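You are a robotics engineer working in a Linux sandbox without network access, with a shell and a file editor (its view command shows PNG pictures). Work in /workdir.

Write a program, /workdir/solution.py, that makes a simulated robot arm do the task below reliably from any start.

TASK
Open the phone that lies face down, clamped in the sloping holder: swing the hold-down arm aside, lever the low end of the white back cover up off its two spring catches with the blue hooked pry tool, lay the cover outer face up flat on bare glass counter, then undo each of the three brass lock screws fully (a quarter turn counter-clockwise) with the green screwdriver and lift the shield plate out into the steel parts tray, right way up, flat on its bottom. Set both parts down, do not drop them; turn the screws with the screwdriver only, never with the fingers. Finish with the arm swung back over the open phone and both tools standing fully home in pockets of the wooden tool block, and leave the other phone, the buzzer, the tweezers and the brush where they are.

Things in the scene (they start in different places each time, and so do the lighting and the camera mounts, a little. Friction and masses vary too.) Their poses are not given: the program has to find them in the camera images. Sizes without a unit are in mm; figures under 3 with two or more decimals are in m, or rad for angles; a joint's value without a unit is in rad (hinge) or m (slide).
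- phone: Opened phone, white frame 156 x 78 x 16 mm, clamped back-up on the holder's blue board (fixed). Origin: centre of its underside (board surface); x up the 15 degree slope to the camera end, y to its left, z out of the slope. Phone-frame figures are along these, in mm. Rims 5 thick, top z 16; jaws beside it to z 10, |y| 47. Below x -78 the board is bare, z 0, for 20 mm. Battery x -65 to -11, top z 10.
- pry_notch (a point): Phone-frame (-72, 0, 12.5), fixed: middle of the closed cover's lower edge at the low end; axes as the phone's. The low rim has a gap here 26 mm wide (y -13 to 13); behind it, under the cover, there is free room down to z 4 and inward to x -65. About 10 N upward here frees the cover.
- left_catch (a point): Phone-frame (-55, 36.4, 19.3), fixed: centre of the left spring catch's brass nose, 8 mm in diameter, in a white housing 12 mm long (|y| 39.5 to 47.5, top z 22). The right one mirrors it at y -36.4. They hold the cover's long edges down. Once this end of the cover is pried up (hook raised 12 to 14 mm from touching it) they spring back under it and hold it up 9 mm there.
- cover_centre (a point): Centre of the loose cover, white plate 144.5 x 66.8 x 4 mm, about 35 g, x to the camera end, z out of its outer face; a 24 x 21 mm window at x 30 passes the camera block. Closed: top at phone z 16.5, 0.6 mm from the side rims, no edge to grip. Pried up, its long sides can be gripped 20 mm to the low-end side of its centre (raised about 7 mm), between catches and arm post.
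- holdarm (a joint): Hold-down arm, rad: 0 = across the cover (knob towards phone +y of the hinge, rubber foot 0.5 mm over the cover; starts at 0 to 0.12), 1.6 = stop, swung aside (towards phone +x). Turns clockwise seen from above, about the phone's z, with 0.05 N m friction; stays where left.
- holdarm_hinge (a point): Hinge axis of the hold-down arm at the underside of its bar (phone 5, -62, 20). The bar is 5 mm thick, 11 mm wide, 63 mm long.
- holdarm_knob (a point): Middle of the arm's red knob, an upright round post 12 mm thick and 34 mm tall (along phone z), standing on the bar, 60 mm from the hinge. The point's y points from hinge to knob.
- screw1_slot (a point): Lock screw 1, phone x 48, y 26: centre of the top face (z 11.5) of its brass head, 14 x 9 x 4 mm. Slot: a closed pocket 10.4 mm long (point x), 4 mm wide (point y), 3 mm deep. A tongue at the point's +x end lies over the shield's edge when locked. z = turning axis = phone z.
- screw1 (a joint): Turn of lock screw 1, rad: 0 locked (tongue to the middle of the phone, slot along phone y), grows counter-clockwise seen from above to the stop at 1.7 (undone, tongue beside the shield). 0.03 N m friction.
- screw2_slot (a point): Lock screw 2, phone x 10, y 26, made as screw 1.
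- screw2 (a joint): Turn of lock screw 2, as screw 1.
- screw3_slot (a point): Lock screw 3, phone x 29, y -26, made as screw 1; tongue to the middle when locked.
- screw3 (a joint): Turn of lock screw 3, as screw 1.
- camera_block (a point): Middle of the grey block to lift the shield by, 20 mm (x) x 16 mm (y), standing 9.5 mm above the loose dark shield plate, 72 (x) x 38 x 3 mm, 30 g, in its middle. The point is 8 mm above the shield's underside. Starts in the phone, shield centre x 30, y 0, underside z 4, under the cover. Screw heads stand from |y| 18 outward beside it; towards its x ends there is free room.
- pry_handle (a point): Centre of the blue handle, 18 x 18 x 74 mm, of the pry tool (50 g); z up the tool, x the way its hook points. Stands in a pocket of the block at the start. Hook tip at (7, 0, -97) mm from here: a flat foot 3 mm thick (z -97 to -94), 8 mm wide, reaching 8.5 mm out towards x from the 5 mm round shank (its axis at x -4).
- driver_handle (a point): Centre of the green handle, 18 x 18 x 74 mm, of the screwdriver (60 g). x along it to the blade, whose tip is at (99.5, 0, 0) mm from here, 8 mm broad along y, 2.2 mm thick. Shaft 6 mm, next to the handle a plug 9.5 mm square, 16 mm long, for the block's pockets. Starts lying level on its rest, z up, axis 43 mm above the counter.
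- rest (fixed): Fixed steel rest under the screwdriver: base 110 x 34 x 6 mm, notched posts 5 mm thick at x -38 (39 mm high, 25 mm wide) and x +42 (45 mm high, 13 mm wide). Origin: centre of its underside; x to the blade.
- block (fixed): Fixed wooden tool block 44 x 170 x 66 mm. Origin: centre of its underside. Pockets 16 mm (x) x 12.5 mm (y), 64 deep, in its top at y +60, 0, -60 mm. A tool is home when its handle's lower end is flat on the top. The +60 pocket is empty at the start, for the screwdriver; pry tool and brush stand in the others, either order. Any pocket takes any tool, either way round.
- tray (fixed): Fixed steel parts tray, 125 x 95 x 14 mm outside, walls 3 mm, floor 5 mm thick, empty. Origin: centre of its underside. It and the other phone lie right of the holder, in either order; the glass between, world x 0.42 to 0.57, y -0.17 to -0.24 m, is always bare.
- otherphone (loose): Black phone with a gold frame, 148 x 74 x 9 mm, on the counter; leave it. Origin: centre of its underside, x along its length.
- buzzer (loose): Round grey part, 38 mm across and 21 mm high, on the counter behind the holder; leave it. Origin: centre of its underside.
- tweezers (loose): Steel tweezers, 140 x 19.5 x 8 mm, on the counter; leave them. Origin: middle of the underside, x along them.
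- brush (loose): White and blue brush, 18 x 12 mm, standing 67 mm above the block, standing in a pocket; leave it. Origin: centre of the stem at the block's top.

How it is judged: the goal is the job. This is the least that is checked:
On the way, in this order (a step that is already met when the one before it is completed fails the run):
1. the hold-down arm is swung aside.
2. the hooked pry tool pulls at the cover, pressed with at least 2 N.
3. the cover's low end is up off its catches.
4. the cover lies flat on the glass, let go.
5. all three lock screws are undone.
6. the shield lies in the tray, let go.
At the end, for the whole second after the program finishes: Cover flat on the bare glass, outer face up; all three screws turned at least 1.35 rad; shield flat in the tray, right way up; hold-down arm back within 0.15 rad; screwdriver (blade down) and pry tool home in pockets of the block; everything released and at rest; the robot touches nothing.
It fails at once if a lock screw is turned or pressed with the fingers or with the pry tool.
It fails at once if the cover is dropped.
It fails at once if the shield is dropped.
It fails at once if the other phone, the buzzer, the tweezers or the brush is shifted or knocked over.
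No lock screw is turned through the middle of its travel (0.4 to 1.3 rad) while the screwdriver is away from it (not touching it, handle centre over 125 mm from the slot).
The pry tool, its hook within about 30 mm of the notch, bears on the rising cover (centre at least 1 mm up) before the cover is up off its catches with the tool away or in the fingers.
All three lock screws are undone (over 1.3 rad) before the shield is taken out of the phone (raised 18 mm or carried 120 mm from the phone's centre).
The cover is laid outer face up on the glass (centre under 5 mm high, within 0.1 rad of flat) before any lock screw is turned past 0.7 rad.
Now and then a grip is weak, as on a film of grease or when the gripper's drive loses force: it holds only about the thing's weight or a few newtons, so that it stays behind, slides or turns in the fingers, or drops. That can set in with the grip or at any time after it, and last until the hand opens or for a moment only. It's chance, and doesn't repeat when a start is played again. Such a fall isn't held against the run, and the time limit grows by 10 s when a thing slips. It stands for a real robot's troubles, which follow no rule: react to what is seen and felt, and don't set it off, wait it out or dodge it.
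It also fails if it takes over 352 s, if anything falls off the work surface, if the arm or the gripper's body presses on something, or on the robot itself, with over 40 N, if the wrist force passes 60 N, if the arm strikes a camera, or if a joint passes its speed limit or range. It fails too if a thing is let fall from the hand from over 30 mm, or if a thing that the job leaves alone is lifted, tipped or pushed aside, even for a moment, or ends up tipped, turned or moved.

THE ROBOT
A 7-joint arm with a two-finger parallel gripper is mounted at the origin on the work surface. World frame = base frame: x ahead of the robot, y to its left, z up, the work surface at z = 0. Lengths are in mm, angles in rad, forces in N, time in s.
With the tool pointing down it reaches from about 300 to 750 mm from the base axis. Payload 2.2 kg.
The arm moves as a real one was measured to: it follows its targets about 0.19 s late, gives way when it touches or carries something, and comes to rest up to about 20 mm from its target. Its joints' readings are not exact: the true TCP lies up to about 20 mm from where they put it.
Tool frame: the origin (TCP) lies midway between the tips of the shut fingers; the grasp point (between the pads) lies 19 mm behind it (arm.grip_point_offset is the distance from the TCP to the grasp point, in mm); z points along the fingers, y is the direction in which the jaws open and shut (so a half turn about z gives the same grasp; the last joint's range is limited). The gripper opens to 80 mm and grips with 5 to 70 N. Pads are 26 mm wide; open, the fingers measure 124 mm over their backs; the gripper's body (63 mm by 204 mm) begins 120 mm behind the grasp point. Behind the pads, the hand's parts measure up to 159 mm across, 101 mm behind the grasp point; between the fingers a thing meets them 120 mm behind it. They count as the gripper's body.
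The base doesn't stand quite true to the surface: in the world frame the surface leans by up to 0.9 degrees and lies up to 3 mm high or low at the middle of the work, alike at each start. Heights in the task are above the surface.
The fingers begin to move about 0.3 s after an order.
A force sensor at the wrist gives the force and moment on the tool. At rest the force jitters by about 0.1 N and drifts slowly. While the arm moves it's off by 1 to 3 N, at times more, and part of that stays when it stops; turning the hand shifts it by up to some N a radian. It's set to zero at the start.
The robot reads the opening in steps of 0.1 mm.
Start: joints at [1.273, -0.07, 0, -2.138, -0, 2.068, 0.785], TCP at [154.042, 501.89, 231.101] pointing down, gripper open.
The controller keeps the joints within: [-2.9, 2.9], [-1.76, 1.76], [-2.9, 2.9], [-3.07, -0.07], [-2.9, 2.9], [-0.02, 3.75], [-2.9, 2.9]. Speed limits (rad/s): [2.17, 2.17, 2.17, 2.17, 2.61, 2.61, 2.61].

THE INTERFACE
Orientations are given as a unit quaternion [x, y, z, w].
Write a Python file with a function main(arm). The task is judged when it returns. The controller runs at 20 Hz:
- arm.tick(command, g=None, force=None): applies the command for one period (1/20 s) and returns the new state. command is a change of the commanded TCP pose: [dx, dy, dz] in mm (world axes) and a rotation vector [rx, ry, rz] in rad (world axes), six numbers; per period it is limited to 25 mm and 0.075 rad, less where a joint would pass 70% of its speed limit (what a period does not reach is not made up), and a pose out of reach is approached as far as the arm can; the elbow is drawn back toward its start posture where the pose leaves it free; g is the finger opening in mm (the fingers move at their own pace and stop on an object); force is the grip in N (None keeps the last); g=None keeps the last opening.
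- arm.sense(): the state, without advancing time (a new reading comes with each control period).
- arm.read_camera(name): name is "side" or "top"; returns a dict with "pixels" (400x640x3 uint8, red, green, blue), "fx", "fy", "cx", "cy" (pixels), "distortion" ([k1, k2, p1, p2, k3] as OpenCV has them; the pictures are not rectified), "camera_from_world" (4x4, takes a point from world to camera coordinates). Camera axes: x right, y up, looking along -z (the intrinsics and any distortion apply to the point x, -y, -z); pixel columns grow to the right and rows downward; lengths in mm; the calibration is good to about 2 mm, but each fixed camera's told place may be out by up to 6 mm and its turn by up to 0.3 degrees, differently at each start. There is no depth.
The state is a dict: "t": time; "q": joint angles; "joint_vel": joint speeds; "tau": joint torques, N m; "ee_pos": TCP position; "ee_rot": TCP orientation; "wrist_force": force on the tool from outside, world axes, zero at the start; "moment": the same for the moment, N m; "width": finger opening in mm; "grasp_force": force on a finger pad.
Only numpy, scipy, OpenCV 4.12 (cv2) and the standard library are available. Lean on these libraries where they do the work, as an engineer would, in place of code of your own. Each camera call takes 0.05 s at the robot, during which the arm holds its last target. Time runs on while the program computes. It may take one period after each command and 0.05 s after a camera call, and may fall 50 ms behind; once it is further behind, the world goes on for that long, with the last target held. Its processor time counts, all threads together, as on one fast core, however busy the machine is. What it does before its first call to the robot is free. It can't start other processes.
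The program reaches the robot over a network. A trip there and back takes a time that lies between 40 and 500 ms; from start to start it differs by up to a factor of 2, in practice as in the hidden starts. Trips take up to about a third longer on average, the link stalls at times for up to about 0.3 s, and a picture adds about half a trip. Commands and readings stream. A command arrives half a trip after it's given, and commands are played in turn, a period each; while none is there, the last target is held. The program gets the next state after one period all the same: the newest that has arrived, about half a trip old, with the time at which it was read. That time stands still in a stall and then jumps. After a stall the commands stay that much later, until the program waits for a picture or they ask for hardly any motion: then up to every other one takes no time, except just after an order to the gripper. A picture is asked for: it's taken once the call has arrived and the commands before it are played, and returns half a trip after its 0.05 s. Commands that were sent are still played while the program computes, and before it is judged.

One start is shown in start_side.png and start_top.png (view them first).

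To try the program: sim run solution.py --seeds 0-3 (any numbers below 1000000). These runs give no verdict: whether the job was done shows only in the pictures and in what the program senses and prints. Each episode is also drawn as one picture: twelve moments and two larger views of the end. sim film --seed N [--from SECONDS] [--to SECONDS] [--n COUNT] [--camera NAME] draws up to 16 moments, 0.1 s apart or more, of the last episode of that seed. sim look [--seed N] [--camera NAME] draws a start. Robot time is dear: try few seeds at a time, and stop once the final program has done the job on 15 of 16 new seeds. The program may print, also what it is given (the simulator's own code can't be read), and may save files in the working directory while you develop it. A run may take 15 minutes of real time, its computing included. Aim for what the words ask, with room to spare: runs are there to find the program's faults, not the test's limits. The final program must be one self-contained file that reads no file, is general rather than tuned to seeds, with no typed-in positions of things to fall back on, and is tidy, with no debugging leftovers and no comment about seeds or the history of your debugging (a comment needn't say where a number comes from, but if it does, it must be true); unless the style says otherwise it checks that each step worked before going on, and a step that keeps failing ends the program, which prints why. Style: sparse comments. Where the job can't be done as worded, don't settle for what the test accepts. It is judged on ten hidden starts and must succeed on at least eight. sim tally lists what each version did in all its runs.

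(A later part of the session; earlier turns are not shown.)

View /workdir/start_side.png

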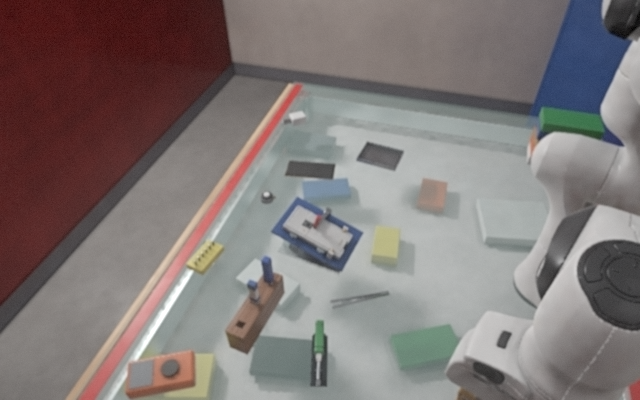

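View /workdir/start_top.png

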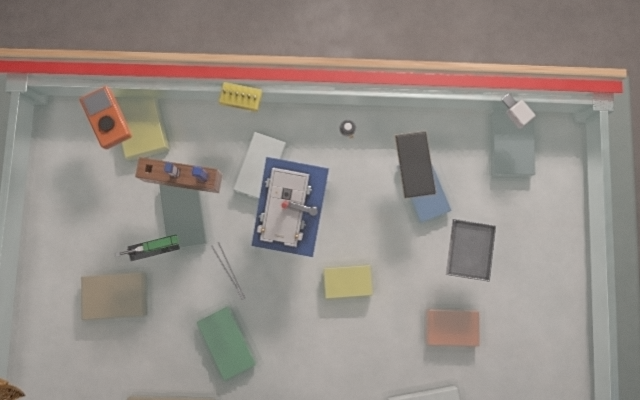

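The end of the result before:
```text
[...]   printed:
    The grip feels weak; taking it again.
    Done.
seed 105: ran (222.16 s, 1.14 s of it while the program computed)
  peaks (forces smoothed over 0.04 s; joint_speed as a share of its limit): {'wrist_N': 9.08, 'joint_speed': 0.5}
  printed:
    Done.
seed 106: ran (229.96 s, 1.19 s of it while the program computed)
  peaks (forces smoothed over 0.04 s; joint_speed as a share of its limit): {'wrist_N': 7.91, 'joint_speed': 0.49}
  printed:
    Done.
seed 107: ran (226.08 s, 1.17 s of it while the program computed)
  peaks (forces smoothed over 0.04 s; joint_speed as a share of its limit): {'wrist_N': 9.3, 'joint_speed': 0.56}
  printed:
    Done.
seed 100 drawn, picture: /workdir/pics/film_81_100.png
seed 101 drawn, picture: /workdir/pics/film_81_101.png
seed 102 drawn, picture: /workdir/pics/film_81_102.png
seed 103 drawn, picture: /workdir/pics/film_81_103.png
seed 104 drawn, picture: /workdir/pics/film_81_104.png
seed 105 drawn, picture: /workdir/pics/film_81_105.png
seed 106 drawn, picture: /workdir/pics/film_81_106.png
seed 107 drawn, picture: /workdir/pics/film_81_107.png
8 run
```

```bash
cd /workdir && sim run solution.py --seeds 108-115 2>&1
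```

```text
seed 108: ran (250.67 s, 1.31 s of it while the program computed)
  peaks (forces smoothed over 0.04 s; joint_speed as a share of its limit): {'wrist_N': 6.97, 'joint_speed': 0.62}
  printed:
    The grip feels weak; taking it again.
    The grip feels weak; taking it again.
    Setback while moving the cover: the grip went weak.
    Setback while trying to lay the cover down: it is not on the bare glass.
    Done.
seed 109: ran (222.46 s, 1.2 s of it while the program computed)
  peaks (forces smoothed over 0.04 s; joint_speed as a share of its limit): {'wrist_N': 8.34, 'joint_speed': 0.55}
  printed:
    Done.
seed 110: ran (229.67 s, 1.11 s of it while the program computed)
  peaks (forces smoothed over 0.04 s; joint_speed as a share of its limit): {'wrist_N': 10.18, 'joint_speed': 0.52}
  printed:
    Done.
seed 111: ran (233.97 s, 1.13 s of it while the program computed)
  peaks (forces smoothed over 0.04 s; joint_speed as a share of its limit): {'wrist_N': 7.74, 'joint_speed': 0.51}
  printed:
    The grip feels weak; taking it again.
    Done.
seed 112: ran (228.63 s, 1.16 s of it while the program computed)
  peaks (forces smoothed over 0.04 s; joint_speed as a share of its limit): {'wrist_N': 6.99, 'joint_speed': 0.59}
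  printed:
    The grip feels weak; taking it again.
    The grip feels weak; taking it again.
    Done.
seed 113: ran (252.54 s, 1.08 s of it while the program computed)
  peaks (forces smoothed over 0.04 s; joint_speed as a share of its limit): {'wrist_N': 7.3, 'joint_speed': 0.49}
  printed:
    Setback while trying to pry the cover up: the grip went weak.
    Done.
seed 114: ran (222.25 s, 1.12 s of it while the program computed)
  peaks (forces smoothed over 0.04 s; joint_speed as a share of its limit): {'wrist_N': 6.99, 'joint_speed': 0.49}
  printed:
    Done.
seed 115: ran (229.64 s, 1.13 s of it while the program computed)
  peaks (forces smoothed over 0.04 s; joint_speed as a share of its limit): {'wrist_N': 10.04, 'joint_speed': 0.5}
  printed:
    Done.
seed 108 drawn, picture: /workdir/pics/film_89_108.png
seed 109 drawn, picture: /workdir/pics/film_89_109.png
seed 110 drawn, picture: /workdir/pics/film_89_110.png
seed 111 drawn, picture: /workdir/pics/film_89_111.png
seed 112 drawn, picture: /workdir/pics/film_89_112.png
seed 113 drawn, picture: /workdir/pics/film_89_113.png
seed 114 drawn, picture: /workdir/pics/film_89_114.png
seed 115 drawn, picture: /workdir/pics/film_89_115.png
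8 run
```

```bash
cd /workdir && sim tally | tail -25; for s in $(seq 100 115); do sim look --seed $s --camera top | tail -1; done; ls -t pics | head -20
```

```text
versions 1-16: 53 runs
version 17, ti23.py: 1 runs, on seeds 23; peak wrist force 8 N, highest fall 88 mm, largest shift of a thing to be left alone 1 mm
version 18, t.py: 4 runs, on seeds 15,24-26; peak wrist force 8 N, highest fall 0 mm, largest shift of a thing to be left alone 3 mm
version 19, t.py: 4 runs, on seeds 15,24-26; peak wrist force 7 N, highest fall 0 mm, largest shift of a thing to be left alone 0 mm
version 20, ti20.py: 1 runs, on seeds 20; peak wrist force 7 N, highest fall 86 mm, largest shift of a thing to be left alone 0 mm
version 21, ti22.py: 1 runs, on seeds 22; peak wrist force 10 N, highest fall 41 mm, largest shift of a thing to be left alone 0 mm
version 22, ti21.py: 1 runs, on seeds 21; peak wrist force 7 N, highest fall 101 mm, largest shift of a thing to be left alone 0 mm
version 23, ti28.py: 1 runs, on seeds 28; peak wrist force 7 N, highest fall 60 mm, largest shift of a thing to be left alone 0 mm
version 24, ti27.py: 1 runs, on seeds 27; peak wrist force 6 N, highest fall 136 mm, largest shift of a thing to be left alone 0 mm
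version 25, ti29.py: 1 runs, on seeds 29; peak wrist force 10 N, highest fall 33 mm, largest shift of a thing to be left alone 0 mm
version 26, ti20.py: 1 runs, on seeds 20; peak wrist force 11 N, highest fall 86 mm, largest shift of a thing to be left alone 2 mm
version 27, t.py: 4 runs, on seeds 12,14,20,23; peak wrist force 10 N, highest fall 0 mm, largest shift of a thing to be left alone 0 mm
version 28, solution.py as it stands: 16 runs, on seeds 100-115; peak wrist force 10 N, highest fall 0 mm, largest shift of a thing to be left alone 0 mm
picture: /workdir/pics/look_3.png
picture: /workdir/pics/look_4.png
picture: /workdir/pics/look_5.png
picture: /workdir/pics/look_6.png
picture: /workdir/pics/look_7.png
picture: /workdir/pics/look_8.png
picture: /workdir/pics/look_9.png
picture: /workdir/pics/look_10.png
picture: /workdir/pics/look_11.png
picture: /workdir/pics/look_12.png
picture: /workdir/pics/look_13.png
picture: /workdir/pics/look_14.png
picture: /workdir/pics/look_15.png
picture: /workdir/pics/look_16.png
picture: /workdir/pics/look_17.png
picture: /workdir/pics/look_18.png
look_18.png
look_17.png
look_16.png
look_15.png
look_14.png
look_13.png
look_12.png
look_11.png
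look_10.png
look_9.png
look_8.png
look_7.png
look_6.png
look_5.png
look_4.png
look_3.png
film_89_115.png
film_89_114.png
film_89_113.png
film_89_112.png
```

```bash
cd /workdir && python3 - <<'E'
import cv2,glob,numpy as np
for n,rng in(('a',range(100,108)),('b',range(108,116))):
    T=[]
    for s in rng:
        im=cv2.imread(glob.glob(f'pics/film_*_{s}.png')[0]);h=im.shape[0]
        top=cv2.resize(im[675+130:675+370,50:560],None,fx=1.5,fy=1.5,interpolation=cv2.INTER_CUBIC)
        cv2.putText(top,str(s),(4,20),0,.7,(0,0,255),2);T.append(top)
    cv2.imwrite(f'pics/end_{n}.png',np.vstack([np.hstack(T[i:i+2]) for i in range(0,8,2)]))
T=[]
for s in range(100,116):
    im=cv2.imread(glob.glob(f'pics/film_*_{s}.png')[0])
    t=cv2.resize(im[675+130:675+430,760:1060],None,fx=1.3,fy=1.3,interpolation=cv2.INTER_CUBIC);cv2.putText(t,str(s),(4,20),0,.7,(0,0,255),2);T.append(t)
cv2.imwrite('pics/end_c.png',np.vstack([np.hstack(T[i:i+4]) for i in range(0,16,4)]))
E
```

View /workdir/pics/end_a.png

View /workdir/pics/end_b.png

View /workdir/pics/end_c.png

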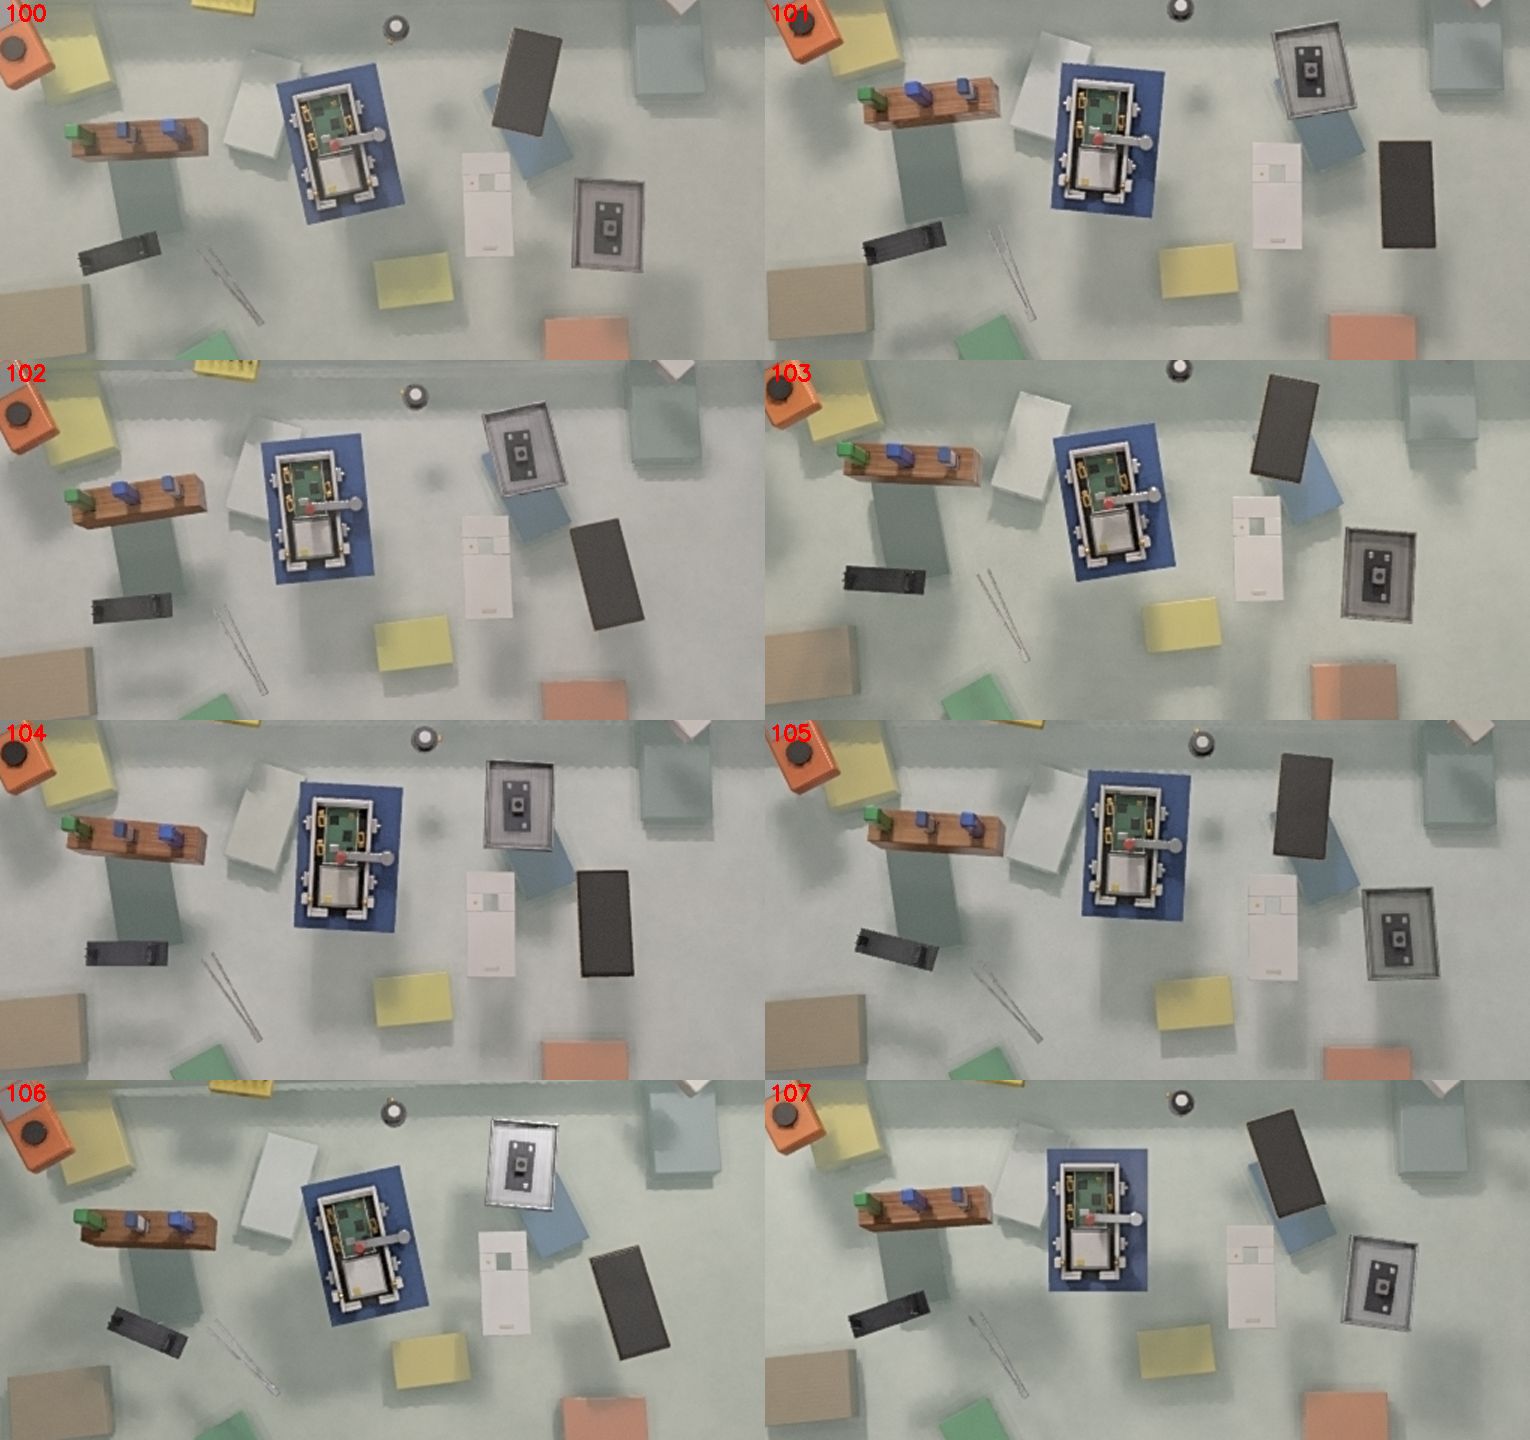

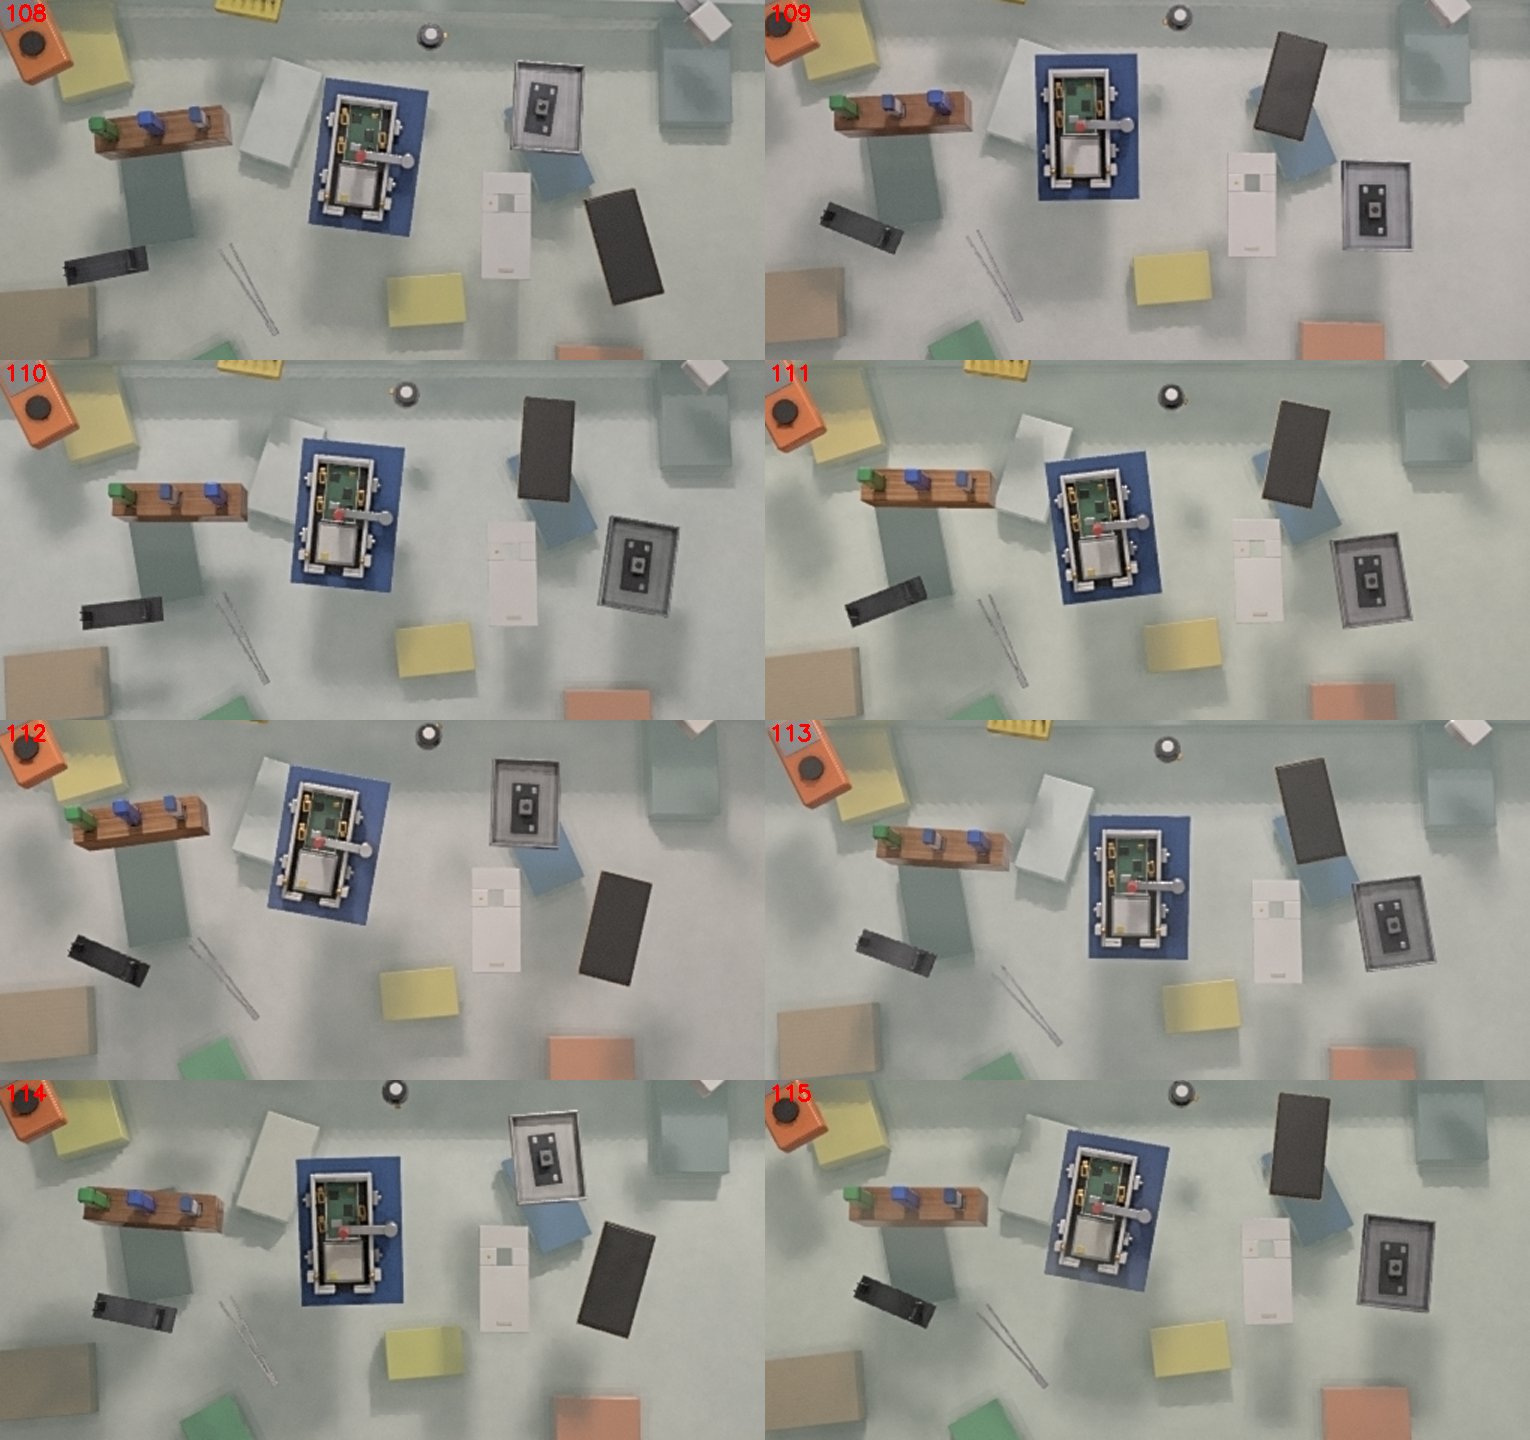

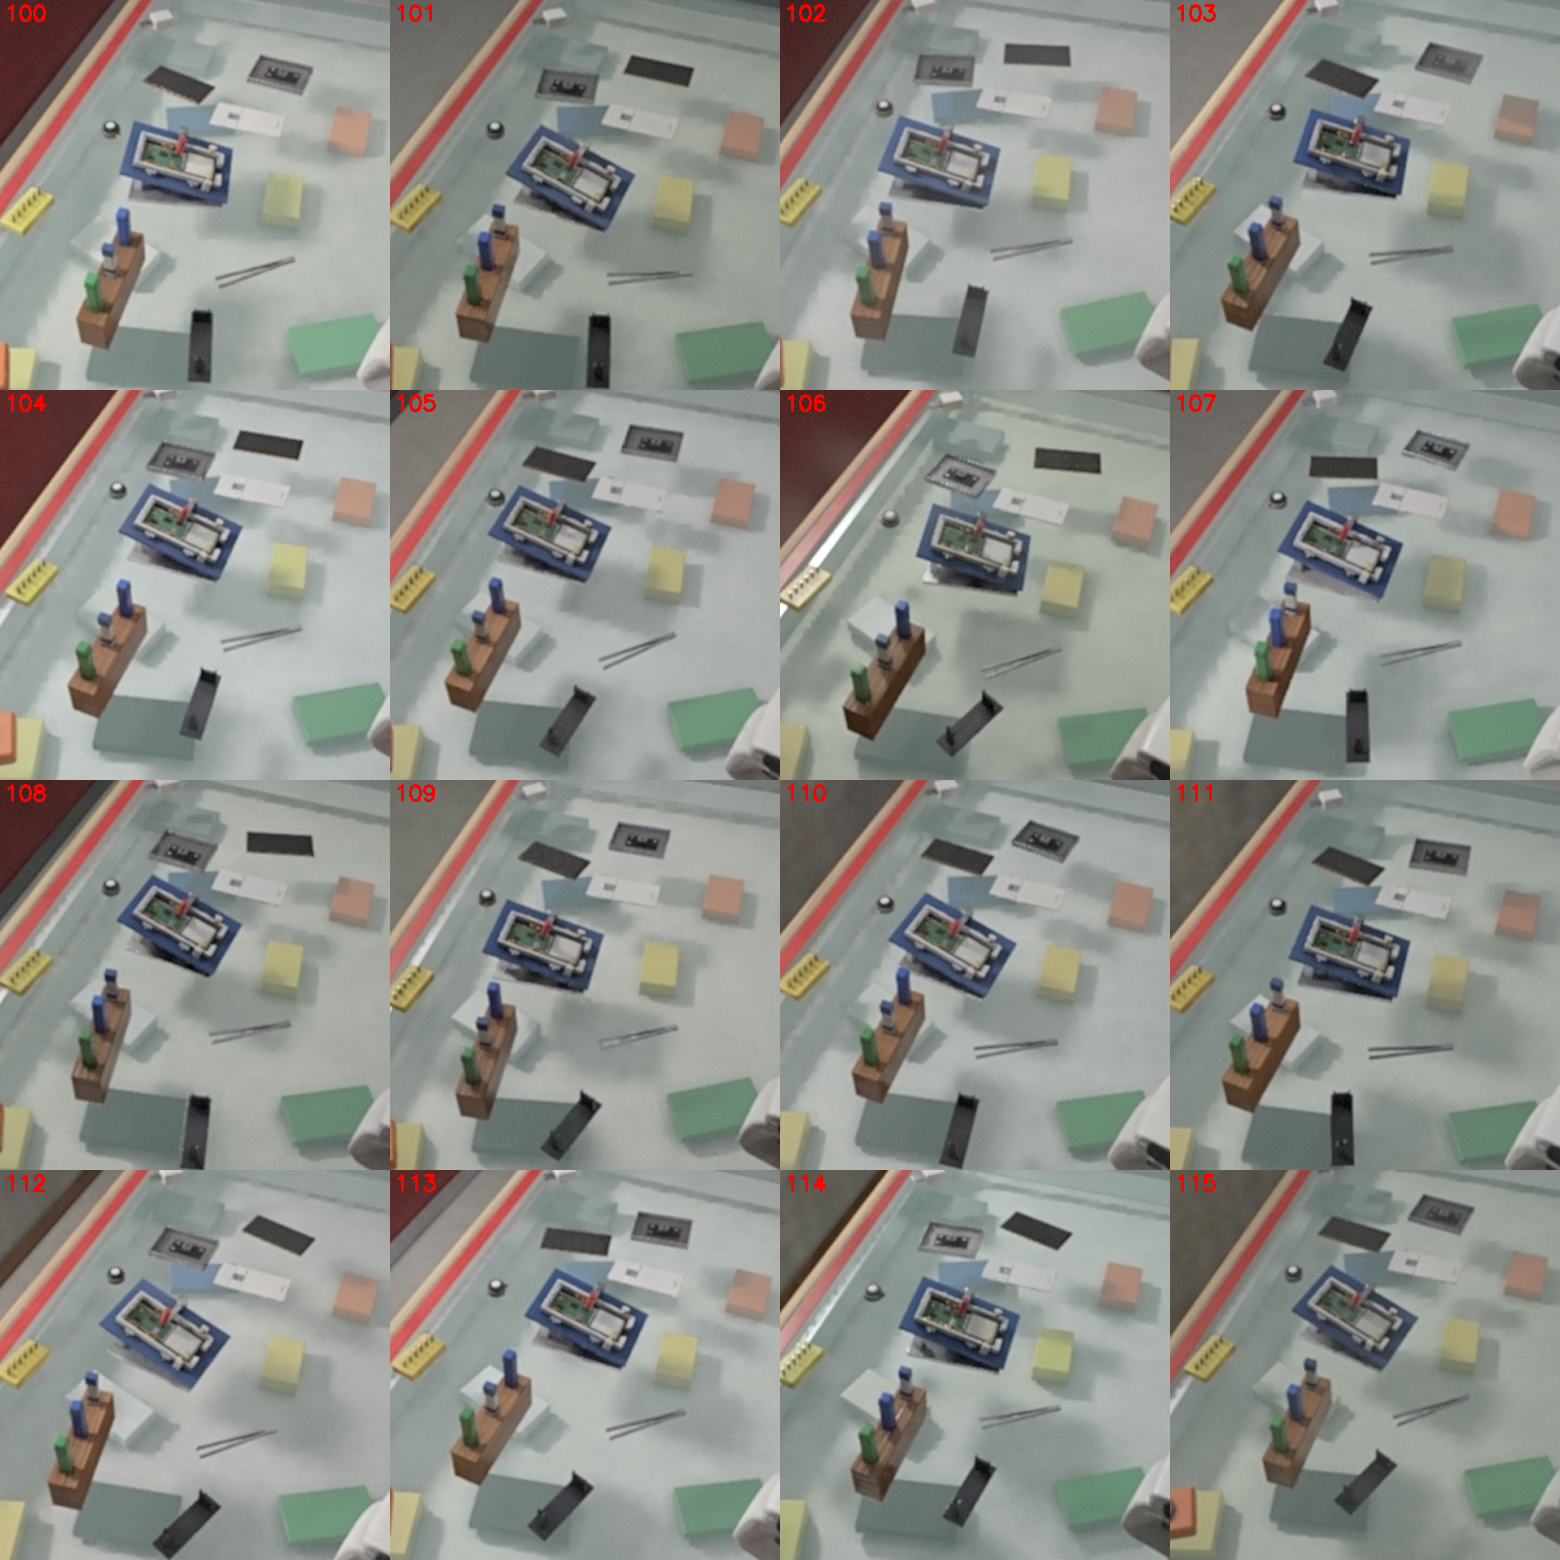

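```bash
cd /workdir && grep -n -i -E "seed|debug|todo|open\(|pickle" solution.py; grep -n "#" solution.py | grep -v -e '-----'; python3 -m pyflakes solution.py; wc -l solution.py; sim tally | tail -1
```

```text
75:# Measured on this arm: reading offsets, controller gains, joint friction.
149:        # The link's delay varies, so compare with the closest recent reference.
170:        # The elbow can't be commanded: find the self-motion that agrees with its target.
334:# The counter's plane in the arm's frame, measured by touch and sight.
414:        if abs(tint.sum()) > 0.5:  # brightness edges are blurred in linear light
653:            if tint is BLUE:  # like the holder's board
692:BARE_GLASS = on_counter((491, -203, 0))  # the patch that the task keeps free
1032:            # Slowly until the cover gives; the hook then goes fully in, over the battery, and stays pressed in.
1085:            elif not gripped:  # it has sunk back between the catches
1164:        # The blade has play in the slot, so it turns further than the screw's 1.7 rad.
1208 solution.py
version 28, solution.py as it stands: 16 runs, on seeds 100-115; peak wrist force 10 N, highest fall 0 mm, largest shift of a thing to be left alone 0 mm
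```

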